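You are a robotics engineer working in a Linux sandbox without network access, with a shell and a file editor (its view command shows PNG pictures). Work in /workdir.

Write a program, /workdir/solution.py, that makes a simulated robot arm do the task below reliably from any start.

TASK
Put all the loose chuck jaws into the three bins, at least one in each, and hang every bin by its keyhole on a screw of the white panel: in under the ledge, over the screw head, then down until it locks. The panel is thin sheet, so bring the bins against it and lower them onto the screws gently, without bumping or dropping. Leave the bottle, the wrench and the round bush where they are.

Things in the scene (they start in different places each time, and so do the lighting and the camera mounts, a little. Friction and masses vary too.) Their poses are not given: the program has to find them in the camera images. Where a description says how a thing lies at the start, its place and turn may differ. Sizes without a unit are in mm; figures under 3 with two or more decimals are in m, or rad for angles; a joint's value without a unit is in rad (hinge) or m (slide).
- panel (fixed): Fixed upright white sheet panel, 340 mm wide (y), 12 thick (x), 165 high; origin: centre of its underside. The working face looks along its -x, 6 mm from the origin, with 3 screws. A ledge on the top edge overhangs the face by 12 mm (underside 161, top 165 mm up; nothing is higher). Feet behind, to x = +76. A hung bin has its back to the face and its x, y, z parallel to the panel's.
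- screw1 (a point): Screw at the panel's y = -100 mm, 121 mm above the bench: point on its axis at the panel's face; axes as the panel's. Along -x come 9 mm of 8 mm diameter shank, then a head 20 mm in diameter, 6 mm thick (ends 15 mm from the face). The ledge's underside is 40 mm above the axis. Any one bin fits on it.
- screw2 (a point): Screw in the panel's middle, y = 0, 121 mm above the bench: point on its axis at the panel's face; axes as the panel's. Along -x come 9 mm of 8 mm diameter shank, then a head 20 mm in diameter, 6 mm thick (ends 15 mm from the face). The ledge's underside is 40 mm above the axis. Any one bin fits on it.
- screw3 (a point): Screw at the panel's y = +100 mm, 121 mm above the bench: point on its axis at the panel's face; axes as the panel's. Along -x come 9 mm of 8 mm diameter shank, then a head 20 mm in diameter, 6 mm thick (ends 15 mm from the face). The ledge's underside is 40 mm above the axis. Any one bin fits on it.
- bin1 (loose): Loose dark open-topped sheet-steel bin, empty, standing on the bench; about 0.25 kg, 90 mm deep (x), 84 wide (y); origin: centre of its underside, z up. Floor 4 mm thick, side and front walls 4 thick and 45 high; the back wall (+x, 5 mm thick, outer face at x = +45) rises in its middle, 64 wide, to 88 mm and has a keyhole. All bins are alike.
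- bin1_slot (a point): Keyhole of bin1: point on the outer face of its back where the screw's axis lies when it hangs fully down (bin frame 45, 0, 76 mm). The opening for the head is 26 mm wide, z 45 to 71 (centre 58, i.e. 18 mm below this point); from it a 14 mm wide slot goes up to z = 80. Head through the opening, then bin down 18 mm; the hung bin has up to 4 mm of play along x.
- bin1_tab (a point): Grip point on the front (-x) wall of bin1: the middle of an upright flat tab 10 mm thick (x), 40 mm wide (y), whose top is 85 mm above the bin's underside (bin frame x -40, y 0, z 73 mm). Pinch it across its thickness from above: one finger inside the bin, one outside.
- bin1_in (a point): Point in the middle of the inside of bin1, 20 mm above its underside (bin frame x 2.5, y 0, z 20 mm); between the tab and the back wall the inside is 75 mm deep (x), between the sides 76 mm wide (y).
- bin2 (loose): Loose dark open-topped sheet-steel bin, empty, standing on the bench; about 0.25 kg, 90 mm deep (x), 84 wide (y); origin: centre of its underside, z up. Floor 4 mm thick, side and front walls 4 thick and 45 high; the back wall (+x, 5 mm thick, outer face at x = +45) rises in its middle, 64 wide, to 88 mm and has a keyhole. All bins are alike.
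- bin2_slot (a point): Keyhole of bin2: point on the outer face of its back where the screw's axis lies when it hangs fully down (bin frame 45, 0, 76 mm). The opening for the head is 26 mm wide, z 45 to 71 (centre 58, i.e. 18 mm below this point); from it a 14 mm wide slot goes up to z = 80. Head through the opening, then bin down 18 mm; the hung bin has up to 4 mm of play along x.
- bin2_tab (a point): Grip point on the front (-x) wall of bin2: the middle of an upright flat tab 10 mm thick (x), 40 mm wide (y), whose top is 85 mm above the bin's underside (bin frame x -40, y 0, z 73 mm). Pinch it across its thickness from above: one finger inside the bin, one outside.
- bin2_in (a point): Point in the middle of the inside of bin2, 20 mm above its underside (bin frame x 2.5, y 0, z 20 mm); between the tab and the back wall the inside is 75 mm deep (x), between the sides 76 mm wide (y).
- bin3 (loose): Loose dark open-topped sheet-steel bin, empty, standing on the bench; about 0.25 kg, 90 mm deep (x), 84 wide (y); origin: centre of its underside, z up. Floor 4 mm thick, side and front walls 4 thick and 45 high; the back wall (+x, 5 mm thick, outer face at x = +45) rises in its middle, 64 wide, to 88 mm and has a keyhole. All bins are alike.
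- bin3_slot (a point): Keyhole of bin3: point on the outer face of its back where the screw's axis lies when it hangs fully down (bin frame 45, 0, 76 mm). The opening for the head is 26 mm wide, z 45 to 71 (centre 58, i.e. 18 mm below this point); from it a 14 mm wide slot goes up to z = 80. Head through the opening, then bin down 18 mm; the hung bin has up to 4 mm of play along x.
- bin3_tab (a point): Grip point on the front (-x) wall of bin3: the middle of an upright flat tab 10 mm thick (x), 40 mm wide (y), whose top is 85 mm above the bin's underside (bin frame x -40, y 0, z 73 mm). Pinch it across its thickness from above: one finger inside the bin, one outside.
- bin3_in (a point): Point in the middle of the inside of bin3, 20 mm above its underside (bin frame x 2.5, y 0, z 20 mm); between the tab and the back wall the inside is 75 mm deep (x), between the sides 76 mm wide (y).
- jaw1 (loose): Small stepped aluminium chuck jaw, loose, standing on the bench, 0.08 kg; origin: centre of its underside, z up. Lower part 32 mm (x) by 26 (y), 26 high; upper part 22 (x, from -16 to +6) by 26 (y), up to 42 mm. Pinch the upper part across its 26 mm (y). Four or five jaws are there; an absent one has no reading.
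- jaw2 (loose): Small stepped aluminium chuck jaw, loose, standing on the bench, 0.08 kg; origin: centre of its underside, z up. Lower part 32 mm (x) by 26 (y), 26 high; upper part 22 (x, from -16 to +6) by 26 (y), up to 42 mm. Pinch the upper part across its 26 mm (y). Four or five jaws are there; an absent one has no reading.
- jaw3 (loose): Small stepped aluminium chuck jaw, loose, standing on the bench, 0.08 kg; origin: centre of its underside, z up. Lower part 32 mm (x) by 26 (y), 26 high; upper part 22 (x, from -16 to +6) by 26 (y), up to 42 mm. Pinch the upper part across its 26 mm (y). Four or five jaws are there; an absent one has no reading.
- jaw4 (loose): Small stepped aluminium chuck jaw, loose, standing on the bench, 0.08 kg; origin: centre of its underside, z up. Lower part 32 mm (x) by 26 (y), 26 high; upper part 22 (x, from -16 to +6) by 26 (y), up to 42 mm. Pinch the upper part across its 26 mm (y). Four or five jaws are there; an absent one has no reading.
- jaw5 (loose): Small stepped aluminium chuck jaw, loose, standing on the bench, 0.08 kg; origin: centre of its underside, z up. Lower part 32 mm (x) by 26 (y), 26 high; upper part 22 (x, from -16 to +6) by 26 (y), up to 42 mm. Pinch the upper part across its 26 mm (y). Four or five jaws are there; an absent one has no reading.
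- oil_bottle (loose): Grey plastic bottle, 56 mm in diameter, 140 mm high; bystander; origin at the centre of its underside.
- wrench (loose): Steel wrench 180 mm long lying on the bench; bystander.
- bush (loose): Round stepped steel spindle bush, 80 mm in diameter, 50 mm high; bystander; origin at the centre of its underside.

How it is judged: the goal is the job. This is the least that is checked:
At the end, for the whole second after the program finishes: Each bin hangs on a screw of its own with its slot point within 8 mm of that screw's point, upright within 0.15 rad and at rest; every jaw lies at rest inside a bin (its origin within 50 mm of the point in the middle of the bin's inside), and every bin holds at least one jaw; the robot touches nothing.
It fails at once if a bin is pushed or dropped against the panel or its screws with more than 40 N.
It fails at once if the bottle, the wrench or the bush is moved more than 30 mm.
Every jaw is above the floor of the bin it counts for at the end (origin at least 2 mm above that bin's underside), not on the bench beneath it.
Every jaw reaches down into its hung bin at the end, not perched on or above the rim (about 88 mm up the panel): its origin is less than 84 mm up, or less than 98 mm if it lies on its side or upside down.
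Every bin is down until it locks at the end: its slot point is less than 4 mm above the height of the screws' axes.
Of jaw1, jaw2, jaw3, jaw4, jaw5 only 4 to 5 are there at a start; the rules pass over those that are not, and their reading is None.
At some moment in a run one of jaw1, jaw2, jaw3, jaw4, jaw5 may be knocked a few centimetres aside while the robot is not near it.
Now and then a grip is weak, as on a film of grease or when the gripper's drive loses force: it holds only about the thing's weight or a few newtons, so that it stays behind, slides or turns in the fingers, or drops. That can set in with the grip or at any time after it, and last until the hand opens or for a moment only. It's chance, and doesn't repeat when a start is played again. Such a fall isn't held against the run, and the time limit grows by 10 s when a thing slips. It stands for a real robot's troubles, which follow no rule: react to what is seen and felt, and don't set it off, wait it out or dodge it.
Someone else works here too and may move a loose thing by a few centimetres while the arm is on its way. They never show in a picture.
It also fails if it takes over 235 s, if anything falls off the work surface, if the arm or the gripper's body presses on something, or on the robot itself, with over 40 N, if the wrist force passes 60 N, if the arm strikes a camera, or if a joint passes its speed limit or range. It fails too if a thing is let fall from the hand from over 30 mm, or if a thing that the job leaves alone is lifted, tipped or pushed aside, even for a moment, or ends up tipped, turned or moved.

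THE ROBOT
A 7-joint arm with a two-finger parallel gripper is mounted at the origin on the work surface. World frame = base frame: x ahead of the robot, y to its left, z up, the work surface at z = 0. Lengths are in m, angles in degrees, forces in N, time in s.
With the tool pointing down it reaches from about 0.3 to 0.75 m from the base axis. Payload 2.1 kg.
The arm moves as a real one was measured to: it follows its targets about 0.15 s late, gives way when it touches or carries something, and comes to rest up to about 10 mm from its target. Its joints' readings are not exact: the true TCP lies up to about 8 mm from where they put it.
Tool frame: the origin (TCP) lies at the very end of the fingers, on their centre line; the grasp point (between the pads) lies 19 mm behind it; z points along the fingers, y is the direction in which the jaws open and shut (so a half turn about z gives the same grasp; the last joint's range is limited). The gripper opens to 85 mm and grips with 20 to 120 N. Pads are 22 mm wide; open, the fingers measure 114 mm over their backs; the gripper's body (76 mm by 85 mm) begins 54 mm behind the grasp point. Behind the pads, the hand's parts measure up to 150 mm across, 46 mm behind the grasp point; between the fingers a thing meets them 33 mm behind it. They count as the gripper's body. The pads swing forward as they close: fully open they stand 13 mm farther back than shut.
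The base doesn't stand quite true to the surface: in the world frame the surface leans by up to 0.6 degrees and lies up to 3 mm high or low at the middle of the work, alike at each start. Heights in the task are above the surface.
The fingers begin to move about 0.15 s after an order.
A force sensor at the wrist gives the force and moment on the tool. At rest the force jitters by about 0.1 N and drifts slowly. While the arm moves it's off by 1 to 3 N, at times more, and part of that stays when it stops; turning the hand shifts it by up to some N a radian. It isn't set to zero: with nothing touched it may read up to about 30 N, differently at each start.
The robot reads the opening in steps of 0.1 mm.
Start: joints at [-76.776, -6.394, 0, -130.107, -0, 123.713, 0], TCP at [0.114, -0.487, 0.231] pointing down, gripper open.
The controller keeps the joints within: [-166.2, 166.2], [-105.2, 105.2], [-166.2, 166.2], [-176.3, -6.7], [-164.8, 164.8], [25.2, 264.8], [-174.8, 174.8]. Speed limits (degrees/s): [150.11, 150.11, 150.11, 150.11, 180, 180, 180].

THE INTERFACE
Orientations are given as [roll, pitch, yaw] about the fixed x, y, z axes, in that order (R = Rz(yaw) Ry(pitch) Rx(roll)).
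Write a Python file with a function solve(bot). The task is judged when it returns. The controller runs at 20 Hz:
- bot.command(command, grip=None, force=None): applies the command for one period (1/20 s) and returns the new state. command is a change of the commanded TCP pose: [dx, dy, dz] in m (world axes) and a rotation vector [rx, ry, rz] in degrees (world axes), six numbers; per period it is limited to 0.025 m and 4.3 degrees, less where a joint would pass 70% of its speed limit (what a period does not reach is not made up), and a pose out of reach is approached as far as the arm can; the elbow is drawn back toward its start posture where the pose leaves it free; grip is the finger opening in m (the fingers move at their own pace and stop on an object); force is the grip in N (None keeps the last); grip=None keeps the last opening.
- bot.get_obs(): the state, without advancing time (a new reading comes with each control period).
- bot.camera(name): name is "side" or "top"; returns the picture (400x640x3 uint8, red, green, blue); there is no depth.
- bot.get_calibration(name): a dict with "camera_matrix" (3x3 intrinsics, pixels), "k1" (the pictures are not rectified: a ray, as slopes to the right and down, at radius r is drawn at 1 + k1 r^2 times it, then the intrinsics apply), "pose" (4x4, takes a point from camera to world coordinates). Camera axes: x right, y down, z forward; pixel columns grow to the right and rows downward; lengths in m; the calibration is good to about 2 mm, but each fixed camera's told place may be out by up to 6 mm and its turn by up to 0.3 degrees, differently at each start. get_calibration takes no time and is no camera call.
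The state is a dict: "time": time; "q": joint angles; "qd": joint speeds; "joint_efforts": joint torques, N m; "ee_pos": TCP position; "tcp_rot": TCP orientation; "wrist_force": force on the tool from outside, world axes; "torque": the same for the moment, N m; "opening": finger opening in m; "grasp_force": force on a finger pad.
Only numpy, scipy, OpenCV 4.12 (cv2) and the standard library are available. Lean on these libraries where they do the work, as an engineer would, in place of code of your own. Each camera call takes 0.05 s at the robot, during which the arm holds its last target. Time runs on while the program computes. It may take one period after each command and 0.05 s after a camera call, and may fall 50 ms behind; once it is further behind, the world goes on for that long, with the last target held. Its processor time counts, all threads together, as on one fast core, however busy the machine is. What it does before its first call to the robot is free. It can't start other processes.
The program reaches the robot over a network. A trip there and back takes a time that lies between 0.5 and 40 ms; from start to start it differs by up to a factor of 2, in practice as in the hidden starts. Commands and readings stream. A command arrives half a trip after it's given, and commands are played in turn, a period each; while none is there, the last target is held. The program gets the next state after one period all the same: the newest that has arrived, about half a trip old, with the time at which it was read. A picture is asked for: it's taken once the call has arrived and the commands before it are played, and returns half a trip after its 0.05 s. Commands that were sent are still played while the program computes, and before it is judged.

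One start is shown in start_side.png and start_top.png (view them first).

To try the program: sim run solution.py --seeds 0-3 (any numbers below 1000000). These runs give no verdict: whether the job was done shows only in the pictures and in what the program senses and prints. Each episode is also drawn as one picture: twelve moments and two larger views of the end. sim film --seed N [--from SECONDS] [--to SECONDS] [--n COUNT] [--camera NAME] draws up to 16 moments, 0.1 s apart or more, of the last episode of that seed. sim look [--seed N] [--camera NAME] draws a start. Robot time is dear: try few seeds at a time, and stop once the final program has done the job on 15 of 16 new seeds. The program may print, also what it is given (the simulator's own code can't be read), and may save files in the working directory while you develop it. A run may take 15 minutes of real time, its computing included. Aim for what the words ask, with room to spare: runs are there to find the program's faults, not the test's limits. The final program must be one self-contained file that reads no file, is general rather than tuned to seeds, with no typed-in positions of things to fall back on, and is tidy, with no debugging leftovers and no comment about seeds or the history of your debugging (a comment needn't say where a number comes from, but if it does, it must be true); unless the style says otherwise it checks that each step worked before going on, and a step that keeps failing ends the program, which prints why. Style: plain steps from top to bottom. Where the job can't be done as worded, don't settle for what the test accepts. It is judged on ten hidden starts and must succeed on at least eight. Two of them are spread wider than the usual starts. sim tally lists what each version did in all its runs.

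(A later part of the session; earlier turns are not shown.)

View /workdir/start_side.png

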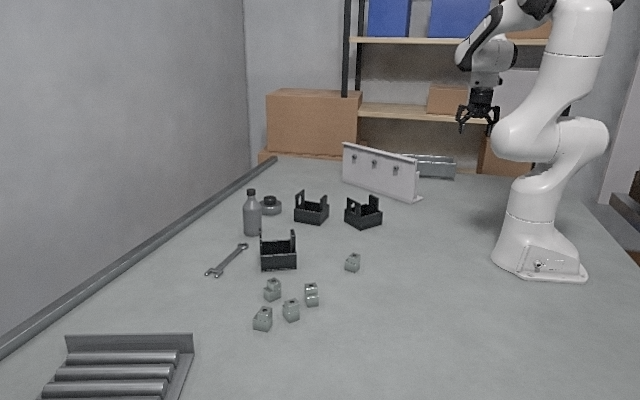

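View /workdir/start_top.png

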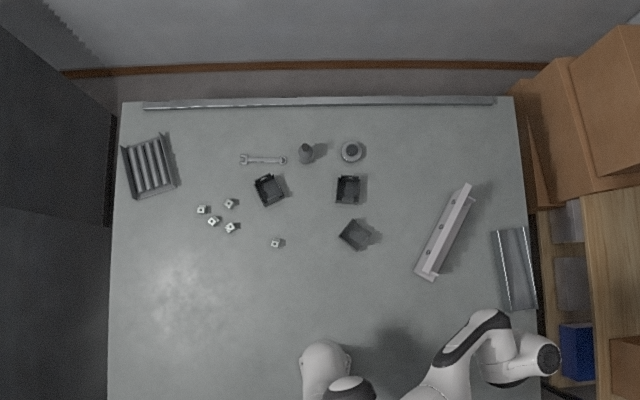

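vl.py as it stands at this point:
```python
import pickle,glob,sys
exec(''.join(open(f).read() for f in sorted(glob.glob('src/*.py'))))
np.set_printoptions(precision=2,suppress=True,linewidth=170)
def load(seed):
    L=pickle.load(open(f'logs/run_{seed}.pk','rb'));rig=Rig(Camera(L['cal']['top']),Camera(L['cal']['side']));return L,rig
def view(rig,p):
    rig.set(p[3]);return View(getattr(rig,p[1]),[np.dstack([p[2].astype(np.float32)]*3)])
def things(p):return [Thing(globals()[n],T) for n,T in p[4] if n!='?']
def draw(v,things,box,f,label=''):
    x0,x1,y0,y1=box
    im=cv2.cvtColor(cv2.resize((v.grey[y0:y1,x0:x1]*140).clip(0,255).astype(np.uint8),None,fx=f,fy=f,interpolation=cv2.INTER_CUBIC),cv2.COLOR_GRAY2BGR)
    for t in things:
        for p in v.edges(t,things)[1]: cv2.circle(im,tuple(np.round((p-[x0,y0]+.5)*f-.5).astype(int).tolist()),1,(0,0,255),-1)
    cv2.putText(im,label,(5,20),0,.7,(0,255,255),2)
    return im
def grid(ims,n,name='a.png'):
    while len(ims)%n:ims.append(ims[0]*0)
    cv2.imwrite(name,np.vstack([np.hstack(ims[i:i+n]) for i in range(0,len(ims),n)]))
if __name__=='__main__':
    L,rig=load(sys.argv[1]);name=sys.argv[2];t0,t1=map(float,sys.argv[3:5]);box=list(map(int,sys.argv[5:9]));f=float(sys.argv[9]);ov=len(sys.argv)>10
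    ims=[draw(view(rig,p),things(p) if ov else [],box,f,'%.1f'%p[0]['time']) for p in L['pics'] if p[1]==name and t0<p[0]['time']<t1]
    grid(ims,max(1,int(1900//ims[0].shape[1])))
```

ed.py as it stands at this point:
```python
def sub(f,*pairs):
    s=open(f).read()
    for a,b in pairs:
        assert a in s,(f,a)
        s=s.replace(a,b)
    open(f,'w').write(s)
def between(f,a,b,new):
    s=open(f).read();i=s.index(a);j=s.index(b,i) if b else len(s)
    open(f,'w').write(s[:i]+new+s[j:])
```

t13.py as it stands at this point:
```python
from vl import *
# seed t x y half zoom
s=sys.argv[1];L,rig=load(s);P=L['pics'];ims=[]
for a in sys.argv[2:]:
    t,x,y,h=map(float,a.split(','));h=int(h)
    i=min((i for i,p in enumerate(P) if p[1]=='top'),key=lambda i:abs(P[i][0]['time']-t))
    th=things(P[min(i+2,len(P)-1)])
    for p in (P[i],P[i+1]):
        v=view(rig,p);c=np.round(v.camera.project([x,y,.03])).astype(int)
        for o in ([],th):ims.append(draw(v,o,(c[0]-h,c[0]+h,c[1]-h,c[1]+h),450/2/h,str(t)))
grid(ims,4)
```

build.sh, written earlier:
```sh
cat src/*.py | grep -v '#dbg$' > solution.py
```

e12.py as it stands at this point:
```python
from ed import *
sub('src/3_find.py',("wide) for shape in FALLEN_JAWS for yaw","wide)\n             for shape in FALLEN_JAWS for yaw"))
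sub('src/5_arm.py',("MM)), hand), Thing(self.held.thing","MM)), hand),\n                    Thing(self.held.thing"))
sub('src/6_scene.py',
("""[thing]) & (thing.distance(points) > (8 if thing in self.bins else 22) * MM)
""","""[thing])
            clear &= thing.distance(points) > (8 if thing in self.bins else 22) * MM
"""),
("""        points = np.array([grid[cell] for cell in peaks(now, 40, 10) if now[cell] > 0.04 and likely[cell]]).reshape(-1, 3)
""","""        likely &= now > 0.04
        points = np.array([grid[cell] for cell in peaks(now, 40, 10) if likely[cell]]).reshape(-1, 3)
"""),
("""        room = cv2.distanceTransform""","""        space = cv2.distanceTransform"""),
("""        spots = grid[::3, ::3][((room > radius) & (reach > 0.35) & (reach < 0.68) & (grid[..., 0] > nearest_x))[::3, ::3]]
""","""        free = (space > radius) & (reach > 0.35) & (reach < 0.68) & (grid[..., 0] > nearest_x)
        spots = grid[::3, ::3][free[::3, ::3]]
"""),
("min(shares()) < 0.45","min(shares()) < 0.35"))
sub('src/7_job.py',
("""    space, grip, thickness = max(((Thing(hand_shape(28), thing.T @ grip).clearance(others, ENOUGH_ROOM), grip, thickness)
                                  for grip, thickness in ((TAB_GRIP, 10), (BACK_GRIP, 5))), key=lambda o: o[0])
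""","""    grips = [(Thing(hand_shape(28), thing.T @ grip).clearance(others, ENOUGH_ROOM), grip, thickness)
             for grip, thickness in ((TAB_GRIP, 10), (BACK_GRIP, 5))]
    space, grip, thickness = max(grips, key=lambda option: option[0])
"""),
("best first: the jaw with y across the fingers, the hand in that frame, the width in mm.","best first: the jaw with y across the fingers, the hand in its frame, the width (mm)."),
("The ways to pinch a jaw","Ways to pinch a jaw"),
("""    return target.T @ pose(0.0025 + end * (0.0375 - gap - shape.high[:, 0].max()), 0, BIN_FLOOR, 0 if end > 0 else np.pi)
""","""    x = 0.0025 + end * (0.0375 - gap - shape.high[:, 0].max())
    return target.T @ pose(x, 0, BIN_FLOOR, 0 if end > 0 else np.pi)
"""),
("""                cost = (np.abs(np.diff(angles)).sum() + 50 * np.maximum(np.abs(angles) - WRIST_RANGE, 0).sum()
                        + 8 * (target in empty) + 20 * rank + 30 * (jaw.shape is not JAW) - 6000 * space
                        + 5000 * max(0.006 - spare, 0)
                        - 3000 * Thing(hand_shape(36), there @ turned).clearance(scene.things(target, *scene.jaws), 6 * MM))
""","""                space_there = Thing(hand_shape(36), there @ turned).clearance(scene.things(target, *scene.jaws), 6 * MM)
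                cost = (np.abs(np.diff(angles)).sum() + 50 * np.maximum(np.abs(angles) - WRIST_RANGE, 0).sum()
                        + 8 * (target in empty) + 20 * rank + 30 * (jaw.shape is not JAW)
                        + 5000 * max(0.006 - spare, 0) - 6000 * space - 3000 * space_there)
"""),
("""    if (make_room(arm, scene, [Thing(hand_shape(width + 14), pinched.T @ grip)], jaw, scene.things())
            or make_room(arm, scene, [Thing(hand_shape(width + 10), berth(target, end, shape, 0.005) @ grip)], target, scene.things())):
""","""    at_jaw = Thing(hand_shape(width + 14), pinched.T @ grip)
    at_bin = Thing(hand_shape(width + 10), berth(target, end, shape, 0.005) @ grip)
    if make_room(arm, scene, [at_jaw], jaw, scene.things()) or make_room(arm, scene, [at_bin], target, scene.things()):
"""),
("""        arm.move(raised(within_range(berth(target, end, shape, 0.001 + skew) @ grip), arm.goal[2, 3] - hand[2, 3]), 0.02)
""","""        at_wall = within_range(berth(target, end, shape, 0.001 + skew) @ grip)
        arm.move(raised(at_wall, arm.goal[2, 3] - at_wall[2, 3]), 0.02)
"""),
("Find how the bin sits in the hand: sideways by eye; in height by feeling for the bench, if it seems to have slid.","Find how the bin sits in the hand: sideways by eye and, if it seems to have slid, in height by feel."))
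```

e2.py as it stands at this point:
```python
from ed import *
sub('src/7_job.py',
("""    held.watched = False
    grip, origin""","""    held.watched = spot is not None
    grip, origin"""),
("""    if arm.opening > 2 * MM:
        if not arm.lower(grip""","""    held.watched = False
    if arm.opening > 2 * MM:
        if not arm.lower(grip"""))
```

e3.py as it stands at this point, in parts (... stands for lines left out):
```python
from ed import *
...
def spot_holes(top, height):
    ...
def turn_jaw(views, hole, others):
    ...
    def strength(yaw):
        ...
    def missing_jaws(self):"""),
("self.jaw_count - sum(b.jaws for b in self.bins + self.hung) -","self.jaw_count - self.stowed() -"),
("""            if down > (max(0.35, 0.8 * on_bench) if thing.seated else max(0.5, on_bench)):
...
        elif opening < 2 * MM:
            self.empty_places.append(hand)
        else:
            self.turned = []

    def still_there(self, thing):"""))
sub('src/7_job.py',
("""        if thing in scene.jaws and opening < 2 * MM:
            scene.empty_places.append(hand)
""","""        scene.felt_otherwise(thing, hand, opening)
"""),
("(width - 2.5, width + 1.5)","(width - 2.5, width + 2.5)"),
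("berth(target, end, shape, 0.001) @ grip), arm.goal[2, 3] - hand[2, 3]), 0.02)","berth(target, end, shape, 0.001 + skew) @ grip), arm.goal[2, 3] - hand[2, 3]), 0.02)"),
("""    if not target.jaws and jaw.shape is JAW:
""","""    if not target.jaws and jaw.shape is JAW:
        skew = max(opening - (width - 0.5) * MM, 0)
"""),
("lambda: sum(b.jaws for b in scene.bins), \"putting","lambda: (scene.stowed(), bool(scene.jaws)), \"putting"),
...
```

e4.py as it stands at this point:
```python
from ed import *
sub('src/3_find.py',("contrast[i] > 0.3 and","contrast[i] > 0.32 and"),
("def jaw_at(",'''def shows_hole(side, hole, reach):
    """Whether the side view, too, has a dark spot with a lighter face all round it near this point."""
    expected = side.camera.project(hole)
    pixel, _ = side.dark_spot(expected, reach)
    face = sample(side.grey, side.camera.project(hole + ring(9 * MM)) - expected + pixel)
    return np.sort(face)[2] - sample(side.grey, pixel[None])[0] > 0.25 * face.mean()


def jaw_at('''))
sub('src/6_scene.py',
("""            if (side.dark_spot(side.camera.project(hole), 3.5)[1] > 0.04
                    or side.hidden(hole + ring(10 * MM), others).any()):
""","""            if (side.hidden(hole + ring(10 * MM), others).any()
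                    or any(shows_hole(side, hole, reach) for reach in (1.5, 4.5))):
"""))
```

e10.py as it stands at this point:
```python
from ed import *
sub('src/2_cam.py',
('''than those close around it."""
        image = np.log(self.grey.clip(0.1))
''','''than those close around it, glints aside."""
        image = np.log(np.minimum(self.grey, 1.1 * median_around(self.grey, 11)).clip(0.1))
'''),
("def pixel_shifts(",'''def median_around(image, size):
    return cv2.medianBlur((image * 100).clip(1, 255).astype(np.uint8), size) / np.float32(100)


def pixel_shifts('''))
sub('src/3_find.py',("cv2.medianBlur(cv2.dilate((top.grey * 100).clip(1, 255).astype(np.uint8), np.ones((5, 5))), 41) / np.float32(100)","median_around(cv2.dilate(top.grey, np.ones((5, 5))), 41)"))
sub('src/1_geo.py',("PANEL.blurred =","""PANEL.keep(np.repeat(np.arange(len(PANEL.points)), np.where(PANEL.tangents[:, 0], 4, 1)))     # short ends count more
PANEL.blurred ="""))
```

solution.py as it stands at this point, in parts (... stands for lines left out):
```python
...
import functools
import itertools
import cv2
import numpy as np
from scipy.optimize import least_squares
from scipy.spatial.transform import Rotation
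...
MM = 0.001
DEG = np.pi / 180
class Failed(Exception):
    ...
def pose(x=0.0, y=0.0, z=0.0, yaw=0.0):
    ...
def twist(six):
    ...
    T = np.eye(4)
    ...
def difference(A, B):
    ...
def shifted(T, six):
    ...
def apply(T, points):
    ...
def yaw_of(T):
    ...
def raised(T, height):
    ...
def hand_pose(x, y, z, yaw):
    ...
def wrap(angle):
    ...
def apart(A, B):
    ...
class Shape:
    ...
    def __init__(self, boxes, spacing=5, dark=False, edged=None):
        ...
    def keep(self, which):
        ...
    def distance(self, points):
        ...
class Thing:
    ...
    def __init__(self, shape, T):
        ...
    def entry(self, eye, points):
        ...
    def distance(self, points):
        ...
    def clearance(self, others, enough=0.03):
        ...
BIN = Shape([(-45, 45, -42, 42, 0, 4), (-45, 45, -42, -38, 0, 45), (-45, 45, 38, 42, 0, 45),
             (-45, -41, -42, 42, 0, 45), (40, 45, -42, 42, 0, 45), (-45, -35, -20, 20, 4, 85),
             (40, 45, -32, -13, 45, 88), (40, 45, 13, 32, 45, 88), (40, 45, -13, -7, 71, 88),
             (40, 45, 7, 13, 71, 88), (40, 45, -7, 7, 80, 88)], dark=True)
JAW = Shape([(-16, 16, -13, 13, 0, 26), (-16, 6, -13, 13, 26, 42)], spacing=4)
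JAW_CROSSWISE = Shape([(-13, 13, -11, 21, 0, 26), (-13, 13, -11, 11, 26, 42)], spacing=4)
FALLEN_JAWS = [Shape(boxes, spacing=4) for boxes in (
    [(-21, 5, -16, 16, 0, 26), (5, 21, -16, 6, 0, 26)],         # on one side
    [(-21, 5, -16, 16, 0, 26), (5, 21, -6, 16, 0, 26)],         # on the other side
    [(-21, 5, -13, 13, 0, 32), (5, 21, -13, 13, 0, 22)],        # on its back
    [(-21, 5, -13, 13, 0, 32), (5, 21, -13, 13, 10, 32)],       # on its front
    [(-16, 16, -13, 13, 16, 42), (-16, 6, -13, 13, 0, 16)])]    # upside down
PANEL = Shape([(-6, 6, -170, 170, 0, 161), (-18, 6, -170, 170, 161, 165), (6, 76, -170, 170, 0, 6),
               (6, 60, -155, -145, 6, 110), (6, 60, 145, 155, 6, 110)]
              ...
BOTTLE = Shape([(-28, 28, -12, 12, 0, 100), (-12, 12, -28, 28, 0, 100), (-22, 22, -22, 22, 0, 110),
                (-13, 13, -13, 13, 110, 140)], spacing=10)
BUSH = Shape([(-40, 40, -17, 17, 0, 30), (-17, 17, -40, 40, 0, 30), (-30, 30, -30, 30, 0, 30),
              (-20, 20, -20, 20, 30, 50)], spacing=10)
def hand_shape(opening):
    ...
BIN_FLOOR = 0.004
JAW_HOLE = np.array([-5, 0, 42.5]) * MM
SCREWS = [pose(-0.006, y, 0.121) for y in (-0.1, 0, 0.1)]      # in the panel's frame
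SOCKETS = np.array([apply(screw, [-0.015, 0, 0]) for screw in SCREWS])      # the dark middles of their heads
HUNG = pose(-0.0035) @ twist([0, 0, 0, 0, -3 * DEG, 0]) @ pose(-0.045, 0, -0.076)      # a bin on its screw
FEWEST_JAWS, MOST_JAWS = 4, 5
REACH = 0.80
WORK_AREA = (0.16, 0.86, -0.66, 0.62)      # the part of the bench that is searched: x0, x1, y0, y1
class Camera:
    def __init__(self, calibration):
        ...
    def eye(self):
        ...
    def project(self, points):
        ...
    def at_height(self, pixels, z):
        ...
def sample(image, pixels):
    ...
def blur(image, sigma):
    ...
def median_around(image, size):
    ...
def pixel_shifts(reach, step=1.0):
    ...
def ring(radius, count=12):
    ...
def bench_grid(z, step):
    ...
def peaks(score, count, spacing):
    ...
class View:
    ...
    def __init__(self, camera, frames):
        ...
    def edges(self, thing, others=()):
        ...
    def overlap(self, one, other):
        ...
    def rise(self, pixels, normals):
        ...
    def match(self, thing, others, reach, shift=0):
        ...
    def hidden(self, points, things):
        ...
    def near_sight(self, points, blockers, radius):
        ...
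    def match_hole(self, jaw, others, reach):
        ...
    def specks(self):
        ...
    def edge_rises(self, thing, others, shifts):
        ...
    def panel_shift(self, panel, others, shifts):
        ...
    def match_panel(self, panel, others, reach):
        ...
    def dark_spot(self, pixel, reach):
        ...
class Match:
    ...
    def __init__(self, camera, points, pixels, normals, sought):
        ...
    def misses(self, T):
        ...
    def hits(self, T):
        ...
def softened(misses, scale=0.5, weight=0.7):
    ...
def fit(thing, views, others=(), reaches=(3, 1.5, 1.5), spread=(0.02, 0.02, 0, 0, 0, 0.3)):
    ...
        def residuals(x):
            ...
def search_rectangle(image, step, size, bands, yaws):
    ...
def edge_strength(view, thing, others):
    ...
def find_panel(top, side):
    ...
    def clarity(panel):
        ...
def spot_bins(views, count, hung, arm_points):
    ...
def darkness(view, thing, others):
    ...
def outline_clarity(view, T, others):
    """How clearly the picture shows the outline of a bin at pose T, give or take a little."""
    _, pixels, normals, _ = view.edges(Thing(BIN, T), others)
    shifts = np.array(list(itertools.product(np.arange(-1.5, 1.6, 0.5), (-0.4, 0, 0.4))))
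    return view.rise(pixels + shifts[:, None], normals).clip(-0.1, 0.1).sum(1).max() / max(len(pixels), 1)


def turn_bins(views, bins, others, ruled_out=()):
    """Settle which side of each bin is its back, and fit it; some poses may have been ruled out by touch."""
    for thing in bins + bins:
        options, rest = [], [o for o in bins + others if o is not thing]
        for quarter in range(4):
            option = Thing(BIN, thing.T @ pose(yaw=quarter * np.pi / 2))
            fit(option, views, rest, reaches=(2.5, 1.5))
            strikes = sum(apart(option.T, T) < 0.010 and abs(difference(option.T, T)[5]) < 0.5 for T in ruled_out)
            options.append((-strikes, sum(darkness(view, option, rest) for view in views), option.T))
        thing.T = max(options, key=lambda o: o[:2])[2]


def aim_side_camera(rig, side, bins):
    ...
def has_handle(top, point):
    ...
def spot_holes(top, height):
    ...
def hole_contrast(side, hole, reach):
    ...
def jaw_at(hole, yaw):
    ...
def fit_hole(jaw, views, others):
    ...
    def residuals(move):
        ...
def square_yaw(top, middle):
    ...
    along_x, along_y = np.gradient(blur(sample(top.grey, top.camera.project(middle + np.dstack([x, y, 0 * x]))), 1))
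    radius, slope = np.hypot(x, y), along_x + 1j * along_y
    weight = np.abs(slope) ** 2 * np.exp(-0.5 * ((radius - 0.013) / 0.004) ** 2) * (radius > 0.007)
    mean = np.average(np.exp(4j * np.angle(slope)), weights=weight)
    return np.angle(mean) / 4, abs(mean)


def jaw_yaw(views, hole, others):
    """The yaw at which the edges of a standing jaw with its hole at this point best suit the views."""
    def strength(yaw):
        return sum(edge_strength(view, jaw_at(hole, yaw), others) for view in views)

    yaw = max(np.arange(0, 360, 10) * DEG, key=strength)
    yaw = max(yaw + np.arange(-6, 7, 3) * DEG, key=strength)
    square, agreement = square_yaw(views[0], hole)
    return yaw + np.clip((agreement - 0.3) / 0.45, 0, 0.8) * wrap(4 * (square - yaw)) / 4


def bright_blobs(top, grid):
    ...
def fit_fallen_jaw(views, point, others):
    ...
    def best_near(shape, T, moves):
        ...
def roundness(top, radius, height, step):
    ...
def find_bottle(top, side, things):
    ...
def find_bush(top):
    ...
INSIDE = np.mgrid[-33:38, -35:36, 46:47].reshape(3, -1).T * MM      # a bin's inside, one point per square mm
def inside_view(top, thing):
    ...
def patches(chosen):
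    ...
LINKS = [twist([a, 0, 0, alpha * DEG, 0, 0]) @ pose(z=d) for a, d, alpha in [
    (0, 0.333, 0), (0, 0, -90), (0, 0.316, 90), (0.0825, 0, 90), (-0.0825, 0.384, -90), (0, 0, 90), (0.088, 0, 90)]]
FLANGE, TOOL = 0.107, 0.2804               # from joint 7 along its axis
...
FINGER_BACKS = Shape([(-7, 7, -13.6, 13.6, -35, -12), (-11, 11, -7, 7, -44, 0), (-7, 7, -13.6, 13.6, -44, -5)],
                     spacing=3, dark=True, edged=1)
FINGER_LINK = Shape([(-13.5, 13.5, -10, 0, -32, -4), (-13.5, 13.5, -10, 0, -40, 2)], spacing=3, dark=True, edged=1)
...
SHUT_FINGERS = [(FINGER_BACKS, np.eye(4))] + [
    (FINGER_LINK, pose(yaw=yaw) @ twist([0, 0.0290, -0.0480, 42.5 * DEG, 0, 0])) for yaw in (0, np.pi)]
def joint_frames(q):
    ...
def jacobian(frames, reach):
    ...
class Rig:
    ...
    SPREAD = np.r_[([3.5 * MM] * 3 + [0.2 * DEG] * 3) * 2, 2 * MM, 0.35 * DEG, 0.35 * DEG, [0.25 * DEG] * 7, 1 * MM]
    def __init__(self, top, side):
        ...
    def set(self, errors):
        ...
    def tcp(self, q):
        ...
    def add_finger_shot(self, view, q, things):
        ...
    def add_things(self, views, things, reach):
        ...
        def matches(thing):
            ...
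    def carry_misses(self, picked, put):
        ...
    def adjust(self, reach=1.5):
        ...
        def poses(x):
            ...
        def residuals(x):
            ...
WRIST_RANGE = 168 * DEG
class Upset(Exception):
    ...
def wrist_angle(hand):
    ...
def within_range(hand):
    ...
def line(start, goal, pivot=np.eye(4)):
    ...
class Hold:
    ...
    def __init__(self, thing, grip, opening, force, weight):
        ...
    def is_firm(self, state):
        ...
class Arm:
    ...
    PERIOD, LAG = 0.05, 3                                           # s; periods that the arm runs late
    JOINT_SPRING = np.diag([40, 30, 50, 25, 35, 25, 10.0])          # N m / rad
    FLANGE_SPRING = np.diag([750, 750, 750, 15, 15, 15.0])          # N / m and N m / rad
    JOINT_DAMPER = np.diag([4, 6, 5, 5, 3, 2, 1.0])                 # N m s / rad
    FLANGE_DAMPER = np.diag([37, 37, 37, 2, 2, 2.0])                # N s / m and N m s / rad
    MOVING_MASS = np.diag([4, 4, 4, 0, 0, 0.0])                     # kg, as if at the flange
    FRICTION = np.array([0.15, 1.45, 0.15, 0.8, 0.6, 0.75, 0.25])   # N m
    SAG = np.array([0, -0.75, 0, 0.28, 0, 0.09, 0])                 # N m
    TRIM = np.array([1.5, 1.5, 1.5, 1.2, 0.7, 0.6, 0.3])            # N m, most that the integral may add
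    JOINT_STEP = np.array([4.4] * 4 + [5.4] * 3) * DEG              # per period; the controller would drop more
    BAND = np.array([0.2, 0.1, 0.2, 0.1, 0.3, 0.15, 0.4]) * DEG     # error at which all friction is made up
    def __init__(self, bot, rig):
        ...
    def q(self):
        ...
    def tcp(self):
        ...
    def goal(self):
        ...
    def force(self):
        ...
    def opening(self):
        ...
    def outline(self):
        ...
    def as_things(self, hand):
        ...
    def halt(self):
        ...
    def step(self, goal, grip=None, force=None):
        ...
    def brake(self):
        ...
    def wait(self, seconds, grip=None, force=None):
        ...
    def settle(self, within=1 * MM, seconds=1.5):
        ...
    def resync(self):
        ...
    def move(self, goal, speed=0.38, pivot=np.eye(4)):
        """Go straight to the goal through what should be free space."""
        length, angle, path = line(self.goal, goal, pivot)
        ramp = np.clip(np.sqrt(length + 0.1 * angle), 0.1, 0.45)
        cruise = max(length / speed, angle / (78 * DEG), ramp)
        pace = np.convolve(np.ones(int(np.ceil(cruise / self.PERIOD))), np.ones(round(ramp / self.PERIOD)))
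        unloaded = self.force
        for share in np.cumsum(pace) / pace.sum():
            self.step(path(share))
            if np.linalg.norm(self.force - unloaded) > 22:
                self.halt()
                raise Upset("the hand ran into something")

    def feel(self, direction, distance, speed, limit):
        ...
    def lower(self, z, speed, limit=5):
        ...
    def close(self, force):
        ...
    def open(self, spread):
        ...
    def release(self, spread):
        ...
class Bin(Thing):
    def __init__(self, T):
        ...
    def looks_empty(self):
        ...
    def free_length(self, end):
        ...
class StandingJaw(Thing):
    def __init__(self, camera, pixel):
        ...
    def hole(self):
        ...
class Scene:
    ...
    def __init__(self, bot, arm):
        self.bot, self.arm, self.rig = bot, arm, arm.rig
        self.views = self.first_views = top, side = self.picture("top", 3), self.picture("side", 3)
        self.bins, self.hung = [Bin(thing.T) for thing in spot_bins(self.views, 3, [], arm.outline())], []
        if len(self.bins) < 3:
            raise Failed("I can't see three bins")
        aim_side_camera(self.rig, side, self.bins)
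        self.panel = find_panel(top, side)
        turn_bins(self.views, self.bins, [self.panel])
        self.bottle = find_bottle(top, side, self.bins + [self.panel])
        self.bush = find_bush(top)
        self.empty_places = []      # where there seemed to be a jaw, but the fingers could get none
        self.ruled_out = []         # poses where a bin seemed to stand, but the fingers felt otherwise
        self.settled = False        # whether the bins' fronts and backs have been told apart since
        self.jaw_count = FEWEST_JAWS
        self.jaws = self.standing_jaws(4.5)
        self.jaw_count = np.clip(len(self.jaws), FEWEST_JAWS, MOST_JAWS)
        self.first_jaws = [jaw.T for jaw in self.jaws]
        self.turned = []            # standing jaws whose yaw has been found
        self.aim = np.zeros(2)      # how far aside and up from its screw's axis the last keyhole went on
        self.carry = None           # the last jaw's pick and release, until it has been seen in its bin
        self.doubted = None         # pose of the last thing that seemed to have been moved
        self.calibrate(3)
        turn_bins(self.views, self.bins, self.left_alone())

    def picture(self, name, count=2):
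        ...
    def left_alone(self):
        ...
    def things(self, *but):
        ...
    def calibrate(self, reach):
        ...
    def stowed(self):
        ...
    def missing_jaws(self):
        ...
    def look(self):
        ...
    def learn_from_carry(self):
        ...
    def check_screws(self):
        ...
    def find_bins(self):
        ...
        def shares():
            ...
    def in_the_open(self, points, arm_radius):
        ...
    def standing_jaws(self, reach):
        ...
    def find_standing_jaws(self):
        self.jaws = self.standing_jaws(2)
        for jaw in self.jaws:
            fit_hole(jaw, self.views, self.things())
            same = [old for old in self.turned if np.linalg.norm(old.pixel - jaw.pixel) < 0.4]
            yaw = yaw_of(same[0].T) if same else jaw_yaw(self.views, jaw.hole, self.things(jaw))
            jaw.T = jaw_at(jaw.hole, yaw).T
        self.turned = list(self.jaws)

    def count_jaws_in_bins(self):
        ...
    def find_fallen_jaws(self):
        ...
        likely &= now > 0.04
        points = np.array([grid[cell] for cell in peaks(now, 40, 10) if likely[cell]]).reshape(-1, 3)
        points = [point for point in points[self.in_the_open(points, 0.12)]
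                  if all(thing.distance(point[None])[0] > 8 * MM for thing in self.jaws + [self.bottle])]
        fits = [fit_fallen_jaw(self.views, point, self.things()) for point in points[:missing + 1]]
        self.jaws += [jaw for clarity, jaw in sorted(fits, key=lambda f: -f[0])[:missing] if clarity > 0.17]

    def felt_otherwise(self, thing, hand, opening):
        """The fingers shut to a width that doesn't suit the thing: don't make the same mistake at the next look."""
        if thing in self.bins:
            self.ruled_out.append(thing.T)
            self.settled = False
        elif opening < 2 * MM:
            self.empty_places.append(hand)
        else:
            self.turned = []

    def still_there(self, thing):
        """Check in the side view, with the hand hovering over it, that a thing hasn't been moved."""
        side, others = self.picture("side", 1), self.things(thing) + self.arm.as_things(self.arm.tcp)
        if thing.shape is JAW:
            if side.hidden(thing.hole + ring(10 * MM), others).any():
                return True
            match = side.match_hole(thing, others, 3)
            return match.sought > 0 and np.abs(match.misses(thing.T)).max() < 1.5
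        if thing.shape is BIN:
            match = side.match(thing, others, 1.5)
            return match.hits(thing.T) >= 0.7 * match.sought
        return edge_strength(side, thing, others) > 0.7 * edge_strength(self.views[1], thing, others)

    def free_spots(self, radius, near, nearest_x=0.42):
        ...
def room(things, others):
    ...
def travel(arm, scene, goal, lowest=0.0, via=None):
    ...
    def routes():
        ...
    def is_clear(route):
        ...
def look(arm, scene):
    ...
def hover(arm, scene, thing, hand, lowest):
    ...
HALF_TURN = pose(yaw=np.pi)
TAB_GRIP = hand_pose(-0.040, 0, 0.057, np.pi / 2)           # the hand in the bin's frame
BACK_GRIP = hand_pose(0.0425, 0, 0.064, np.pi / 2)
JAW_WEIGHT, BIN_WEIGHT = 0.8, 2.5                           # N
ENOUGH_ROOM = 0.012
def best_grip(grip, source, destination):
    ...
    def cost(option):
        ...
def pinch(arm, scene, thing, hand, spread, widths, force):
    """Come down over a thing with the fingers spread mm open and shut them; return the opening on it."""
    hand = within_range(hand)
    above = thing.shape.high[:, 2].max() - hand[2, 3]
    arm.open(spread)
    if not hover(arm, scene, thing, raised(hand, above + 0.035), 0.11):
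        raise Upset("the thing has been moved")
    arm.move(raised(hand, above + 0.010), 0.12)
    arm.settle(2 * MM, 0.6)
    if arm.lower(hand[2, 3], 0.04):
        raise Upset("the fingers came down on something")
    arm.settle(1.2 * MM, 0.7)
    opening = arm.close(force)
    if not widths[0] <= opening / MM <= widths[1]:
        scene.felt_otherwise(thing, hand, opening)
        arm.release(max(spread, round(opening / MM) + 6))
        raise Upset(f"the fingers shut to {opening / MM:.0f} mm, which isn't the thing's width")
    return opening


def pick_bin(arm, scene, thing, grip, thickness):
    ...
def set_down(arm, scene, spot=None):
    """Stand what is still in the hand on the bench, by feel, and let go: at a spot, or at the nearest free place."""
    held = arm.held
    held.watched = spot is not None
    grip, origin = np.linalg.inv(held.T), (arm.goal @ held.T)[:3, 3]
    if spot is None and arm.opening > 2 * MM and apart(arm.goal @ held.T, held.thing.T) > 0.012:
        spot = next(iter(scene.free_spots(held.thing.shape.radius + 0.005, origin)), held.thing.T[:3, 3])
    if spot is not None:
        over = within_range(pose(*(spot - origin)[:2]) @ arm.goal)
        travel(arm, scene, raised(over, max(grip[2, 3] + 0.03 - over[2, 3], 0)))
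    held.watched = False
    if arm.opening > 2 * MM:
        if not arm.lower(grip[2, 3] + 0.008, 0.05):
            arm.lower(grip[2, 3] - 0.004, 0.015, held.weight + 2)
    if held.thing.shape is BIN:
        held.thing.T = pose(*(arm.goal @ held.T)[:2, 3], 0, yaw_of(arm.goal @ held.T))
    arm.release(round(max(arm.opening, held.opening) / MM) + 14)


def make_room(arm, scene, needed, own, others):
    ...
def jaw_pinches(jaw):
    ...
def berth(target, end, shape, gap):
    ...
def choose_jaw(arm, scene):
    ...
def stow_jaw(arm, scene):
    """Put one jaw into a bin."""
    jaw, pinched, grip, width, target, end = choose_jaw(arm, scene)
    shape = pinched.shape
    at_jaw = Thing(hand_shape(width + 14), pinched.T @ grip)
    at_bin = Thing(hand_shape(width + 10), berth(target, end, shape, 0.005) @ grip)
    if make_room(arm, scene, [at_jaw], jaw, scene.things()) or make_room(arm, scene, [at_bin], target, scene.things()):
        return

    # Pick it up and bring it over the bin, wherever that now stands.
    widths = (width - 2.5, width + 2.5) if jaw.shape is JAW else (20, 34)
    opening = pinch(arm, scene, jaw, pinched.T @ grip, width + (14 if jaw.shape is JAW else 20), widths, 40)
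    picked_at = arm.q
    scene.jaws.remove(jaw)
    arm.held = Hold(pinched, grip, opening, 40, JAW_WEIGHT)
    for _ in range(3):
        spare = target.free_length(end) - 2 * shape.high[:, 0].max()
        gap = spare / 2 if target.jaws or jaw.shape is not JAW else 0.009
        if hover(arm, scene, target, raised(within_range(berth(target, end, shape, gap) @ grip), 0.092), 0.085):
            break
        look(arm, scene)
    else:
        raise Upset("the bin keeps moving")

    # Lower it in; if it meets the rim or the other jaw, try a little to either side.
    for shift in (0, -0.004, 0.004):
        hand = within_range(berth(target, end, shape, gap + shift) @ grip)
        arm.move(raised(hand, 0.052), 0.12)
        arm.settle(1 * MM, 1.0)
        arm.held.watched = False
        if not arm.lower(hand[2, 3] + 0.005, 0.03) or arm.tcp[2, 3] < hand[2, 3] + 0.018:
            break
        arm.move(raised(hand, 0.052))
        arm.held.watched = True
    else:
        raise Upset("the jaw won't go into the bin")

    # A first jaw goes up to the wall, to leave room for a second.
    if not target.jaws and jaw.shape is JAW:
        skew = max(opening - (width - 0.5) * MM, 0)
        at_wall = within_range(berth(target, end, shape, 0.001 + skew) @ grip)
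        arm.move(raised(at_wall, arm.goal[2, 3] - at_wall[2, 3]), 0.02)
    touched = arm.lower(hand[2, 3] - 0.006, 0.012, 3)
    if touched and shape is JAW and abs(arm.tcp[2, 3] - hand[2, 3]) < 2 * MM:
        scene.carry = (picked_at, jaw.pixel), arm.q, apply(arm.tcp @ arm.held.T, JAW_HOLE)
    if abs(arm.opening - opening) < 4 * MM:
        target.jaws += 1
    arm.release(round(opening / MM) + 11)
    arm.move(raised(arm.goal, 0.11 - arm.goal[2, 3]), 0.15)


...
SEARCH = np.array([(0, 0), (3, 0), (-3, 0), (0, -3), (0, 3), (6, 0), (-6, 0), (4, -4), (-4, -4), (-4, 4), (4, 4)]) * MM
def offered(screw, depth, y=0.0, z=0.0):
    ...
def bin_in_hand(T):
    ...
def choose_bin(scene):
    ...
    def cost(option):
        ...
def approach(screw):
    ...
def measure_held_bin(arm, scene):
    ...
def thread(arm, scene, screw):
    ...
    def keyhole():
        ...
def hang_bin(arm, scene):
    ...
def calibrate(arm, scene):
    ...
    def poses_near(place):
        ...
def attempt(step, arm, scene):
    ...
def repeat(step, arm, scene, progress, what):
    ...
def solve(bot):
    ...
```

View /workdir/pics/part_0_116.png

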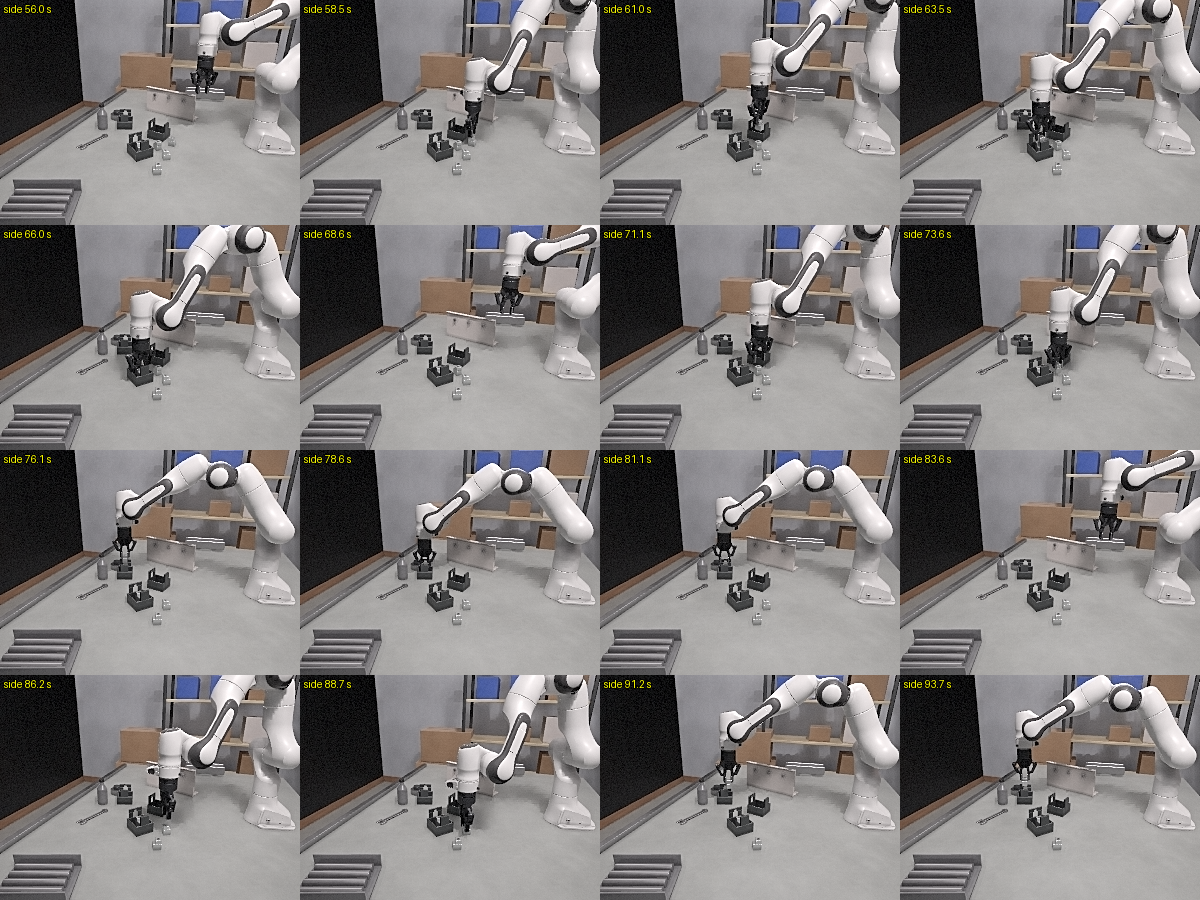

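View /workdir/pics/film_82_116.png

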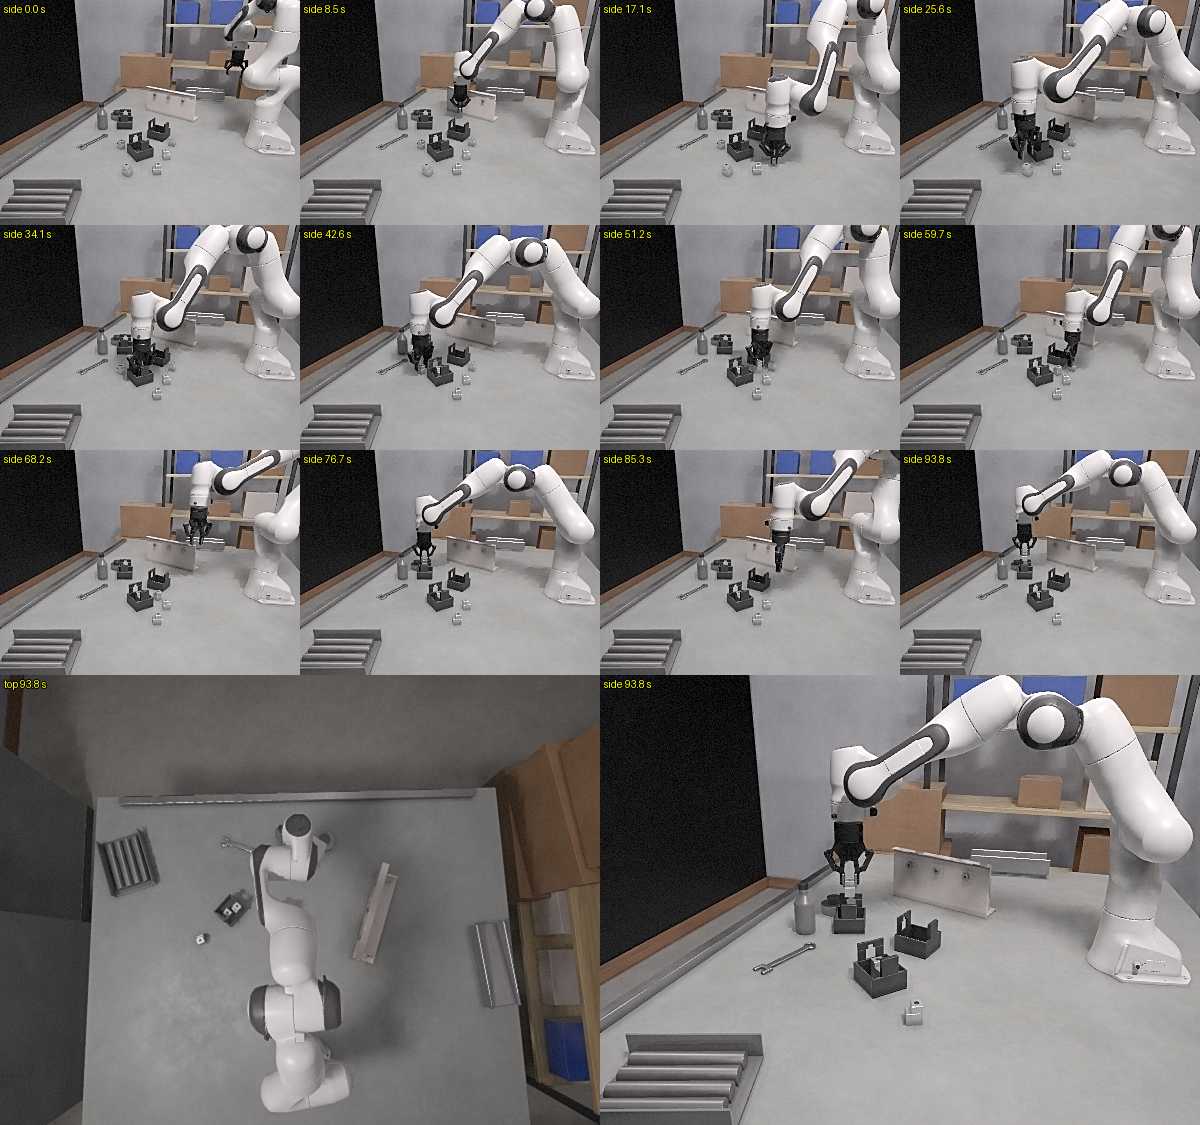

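```bash
cd /workdir; export OMP_NUM_THREADS=1; cat > t28.py <<'E'
from vl import *
from scipy.ndimage import median_filter
for s in sys.argv[1:]:
    L,rig=load(s);lg=L['log'];t=np.array([l[0]['time'] for l in lg]);F=np.array([l[0]['wrist_force'] for l in lg])
    d=F-np.median(F,0);n=np.linalg.norm(d,axis=1);out=[]
    for i in np.argsort(-n):
        if n[i]<9:break
        if all(abs(t[i]-t[j])>1 for j in out):out.append(i)
    for i in sorted(out):
        rig.set(lg[i][4]);print(s,round(t[i],2),d[i],'tcp',rig.tcp(np.array(lg[i][0]['q'])*DEG)[:3,3]*1e3,'open',round(lg[i][0]['opening']*1e3,1),'vz',round((lg[i][1][2,3]-lg[i-4][1][2,3])*5e3))
E
python t28.py 116 107 105 22 51 9
```

```text
116 8.01 [-4.22  1.18 11.98] tcp [ 535.67 -134.      4.46] open 0.0 vz 5
116 56.69 [-7.08 -3.21 32.04] tcp [415.89 134.91  41.72] open 0.0 vz -44
116 98.73 [-4.1  -0.   14.11] tcp [478.44  70.97  27.58] open 25.1 vz -12
116 105.89 [-2.74 -1.98 12.69] tcp [471.7  183.82  24.09] open 40.0 vz -29
116 111.82 [-3.01 -1.95 13.16] tcp [473.13 184.27  24.18] open 40.0 vz -29
107 14.77 [-9.62 -2.83 17.  ] tcp [340.81  90.22   4.64] open 0.0 vz -10
107 20.0 [-3.02 -2.3  10.14] tcp [444.91 300.09   7.21] open -0.0 vz 4
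107 35.32 [-2.85 -0.67  9.87] tcp [595.98 203.81  26.32] open 25.3 vz -12
107 49.58 [-4.32 -0.55  8.52] tcp [584.24 226.08  46.02] open 25.1 vz -29
107 52.33 [-4.82 -0.87 10.9 ] tcp [583.45 228.83  45.74] open 25.1 vz -29
107 73.56 [-4.24  1.87 14.8 ] tcp [465.36  63.22  26.51] open 25.1 vz -12
105 13.6 [-3.03  2.06 10.87] tcp [ 624.56 -225.25    6.26] open 0.0 vz -10
105 19.99 [-4.4  -2.45 12.92] tcp [459.84 299.9    6.03] open -0.0 vz 5
105 35.98 [-3.65  1.54 12.76] tcp [ 477.25 -104.8    27.54] open 25.5 vz -12
105 50.82 [-4.49  2.   15.23] tcp [ 495.64 -116.6    27.04] open 25.1 vz -12
22 8.41 [-5.69  3.36 12.07] tcp [ 505.57 -254.12    4.96] open 0.0 vz 8
51 13.67 [-7.28  2.06 21.83] tcp [370.73 -75.11   2.88] open 0.0 vz -10
51 19.74 [-3.39 -0.95  9.94] tcp [564.84 300.15   4.92] open 0.0 vz -10
51 118.9 [-2.49  0.62  8.85] tcp [ 681.01 -157.71   56.96] open 8.9 vz 0
51 140.35 [-4.13 -1.15 14.29] tcp [464.38 -11.56  56.71] open 8.9 vz 0
51 160.42 [-3.09 -0.04  8.75] tcp [691.06 180.28  56.91] open 8.9 vz 0
9 6.54 [-5.65  1.14 15.87] tcp [400.41 -74.49   5.76] open -0.0 vz 4
9 11.47 [-6.2  -2.63 25.51] tcp [385.09  75.06   5.65] open 0.0 vz -10
9 16.59 [-1.8  -2.22  8.61] tcp [550.61 284.67   8.08] open -0.0 vz -10
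9 32.75 [-1.64 -0.02  9.46] tcp [625.12 -16.57  24.22] open 25.1 vz -6
```

```bash
cd /workdir; export OMP_NUM_THREADS=1; cat > e15.py <<'E'
from ed import *
sub('src/5_arm.py',
("""            if np.linalg.norm(self.force - unloaded) > 22:
                self.halt()
""","""            if np.linalg.norm(self.force - unloaded) > 18:
                away = (self.force - unloaded) / np.linalg.norm(self.force - unloaded)
                self.halt()
                self.feel(away, 0.010, 0.04, 8)
"""))
sub('src/7_job.py',
("""        if hover(arm, scene, target, raised(within_range(berth(target, end, shape, gap) @ grip), 0.092), 0.085):
""","""        off_the_wall = within_range(berth(target, end, shape, max(gap, 0.010)) @ grip)
        if hover(arm, scene, target, raised(off_the_wall, 0.092), 0.085):
"""),
("jaw.shape is not JAW else 0.009","jaw.shape is not JAW else 0.010"),
("""    # Lower it in; if it meets the rim or the other jaw, try a little to either side.
""","""    # Lower it past the tab and the back, then in; if it meets the rim or the other jaw, try a little to either side.
    arm.move(raised(off_the_wall, 0.052), 0.12)
"""),
("""        arm.move(raised(hand, 0.052), 0.12)
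        arm.settle(1 * MM, 1.0)
""","""        arm.move(raised(hand, 0.052), 0.03)
        arm.settle(1 * MM, 1.0)
"""),
("""    if arm.lower(hand[2, 3], 0.04):
""","""    if arm.lower(hand[2, 3], 0.04):
        if thing.shape is JAW and arm.tcp[2, 3] < 0.032:        # on its step
            scene.felt_otherwise(thing)
"""),
("""        scene.felt_otherwise(thing, hand, opening)
""","""        if thing in scene.jaws and opening < 2 * MM:
            scene.empty_places.append(hand)
        else:
            scene.felt_otherwise(thing)
"""),
("""    held.watched = spot is not None
""","""    held.watched = spot is not None
    arm.wait(0.2)
"""),
("if spot is None and arm.opening > 2 * MM and","if spot is None and arm.opening > 0.6 * held.opening and"),
("""    if arm.opening > 2 * MM:
        if not arm.lower(grip[2, 3] + 0.008, 0.05):""","""    if arm.opening > 0.6 * held.opening:
        if not arm.lower(grip[2, 3] + 0.008, 0.035):"""))
between('src/6_scene.py',"    def felt_otherwise","    def still_there",'''    def felt_otherwise(self, thing):
        """The fingers found a thing turned otherwise than it looked: don't make the same mistake at the next look."""
        self.ruled_out.append(thing.T)
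        self.turned = []
        self.settled &= thing not in self.bins

''')
sub('src/6_scene.py',("# poses where a bin seemed to stand, but","# poses in which a thing seemed to stand, but"),
("jaw_yaw(self.views, jaw.hole, self.things(jaw))","jaw_yaw(self.views, jaw.hole, self.things(jaw), self.ruled_out)"))
sub('src/3_find.py',("def jaw_yaw(views, hole, others):","def jaw_yaw(views, hole, others, ruled_out):"),
("""    yaw = max(np.arange(0, 360, 10) * DEG, key=strength)
""","""    yaw = max(np.arange(0, 360, 10) * DEG, key=lambda y: strength(y) * 0.85 ** strikes(jaw_at(hole, y), ruled_out, 0.15))
"""),
("""            strikes = sum(apart(option.T, T) < 0.010 and abs(difference(option.T, T)[5]) < 0.5 for T in ruled_out)
            options.append((-strikes, sum(darkness(view, option, rest) for view in views), option.T))
""","""            options.append((-strikes(option, ruled_out), sum(darkness(v, option, rest) for v in views), option.T))
"""),
("def turn_bins(",'''def strikes(thing, ruled_out):
    """How often the fingers have found that a thing doesn't stand about like this."""
    return sum(apart(thing.T, T) < 0.010 and abs(wrap(yaw_of(thing.T) - yaw_of(T))) < 20 * DEG for T in ruled_out)


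def turn_bins('''),("ruled_out, 0.15))","ruled_out))"))
E
python e15.py; sh build.sh; awk 'length>120{print FNR": "$0}' solution.py; python - <<'E'
from vl import *
L,rig=load('116');P=L['pics']
for t in (101.5,107.8,113.7):
    i=min((i for i,p in enumerate(P) if p[1]=='top'),key=lambda i:abs(P[i][0]['time']-t))
    views=view(rig,P[i]),view(rig,P[i+1]);th=things(P[i+2]);j=[t for t in th if t.shape is JAW][0];h=apply(j.T,JAW_HOLE);o=[t for t in th if t is not j]
    st=np.array([sum(edge_strength(v,jaw_at(h,y*DEG),o) for v in views) for y in range(0,360,10)]);print(np.round(st/st.max()*100).astype(int))
    print(yaw_of(j.T)/DEG,jaw_yaw(views,h,o,[j.T])/DEG)
E
python t13.py 116 101.5,.48,.19,18 113.7,.48,.19,18
```

View /workdir/a.png

```text
[ 88  89  91  97 100  99  88  92  86  82  83  83  86  94  96  87  85  82  82  86  88  93  95  94  85  88  83  76  78  80  85  95  99  88  93  88]
44.59411833100682 316.5160363414785
[ 93  93  94  96 100  99  88  93  91  90  95  90  95  99  99  85  84  86  84  82  85  90  92  92  84  91  89  88  91  85  87  97 100  91  92  93]
45.0475504859274 315.28875963449684
[ 89  94  95  96 100  98  86  91  86  84  82  82  87  92  97  86  83  83  83  85  84  89  95  96  84  88  83  79  77  74  83  93 100  92  94  92]
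-41.80247116883161 41.04184320634886
```

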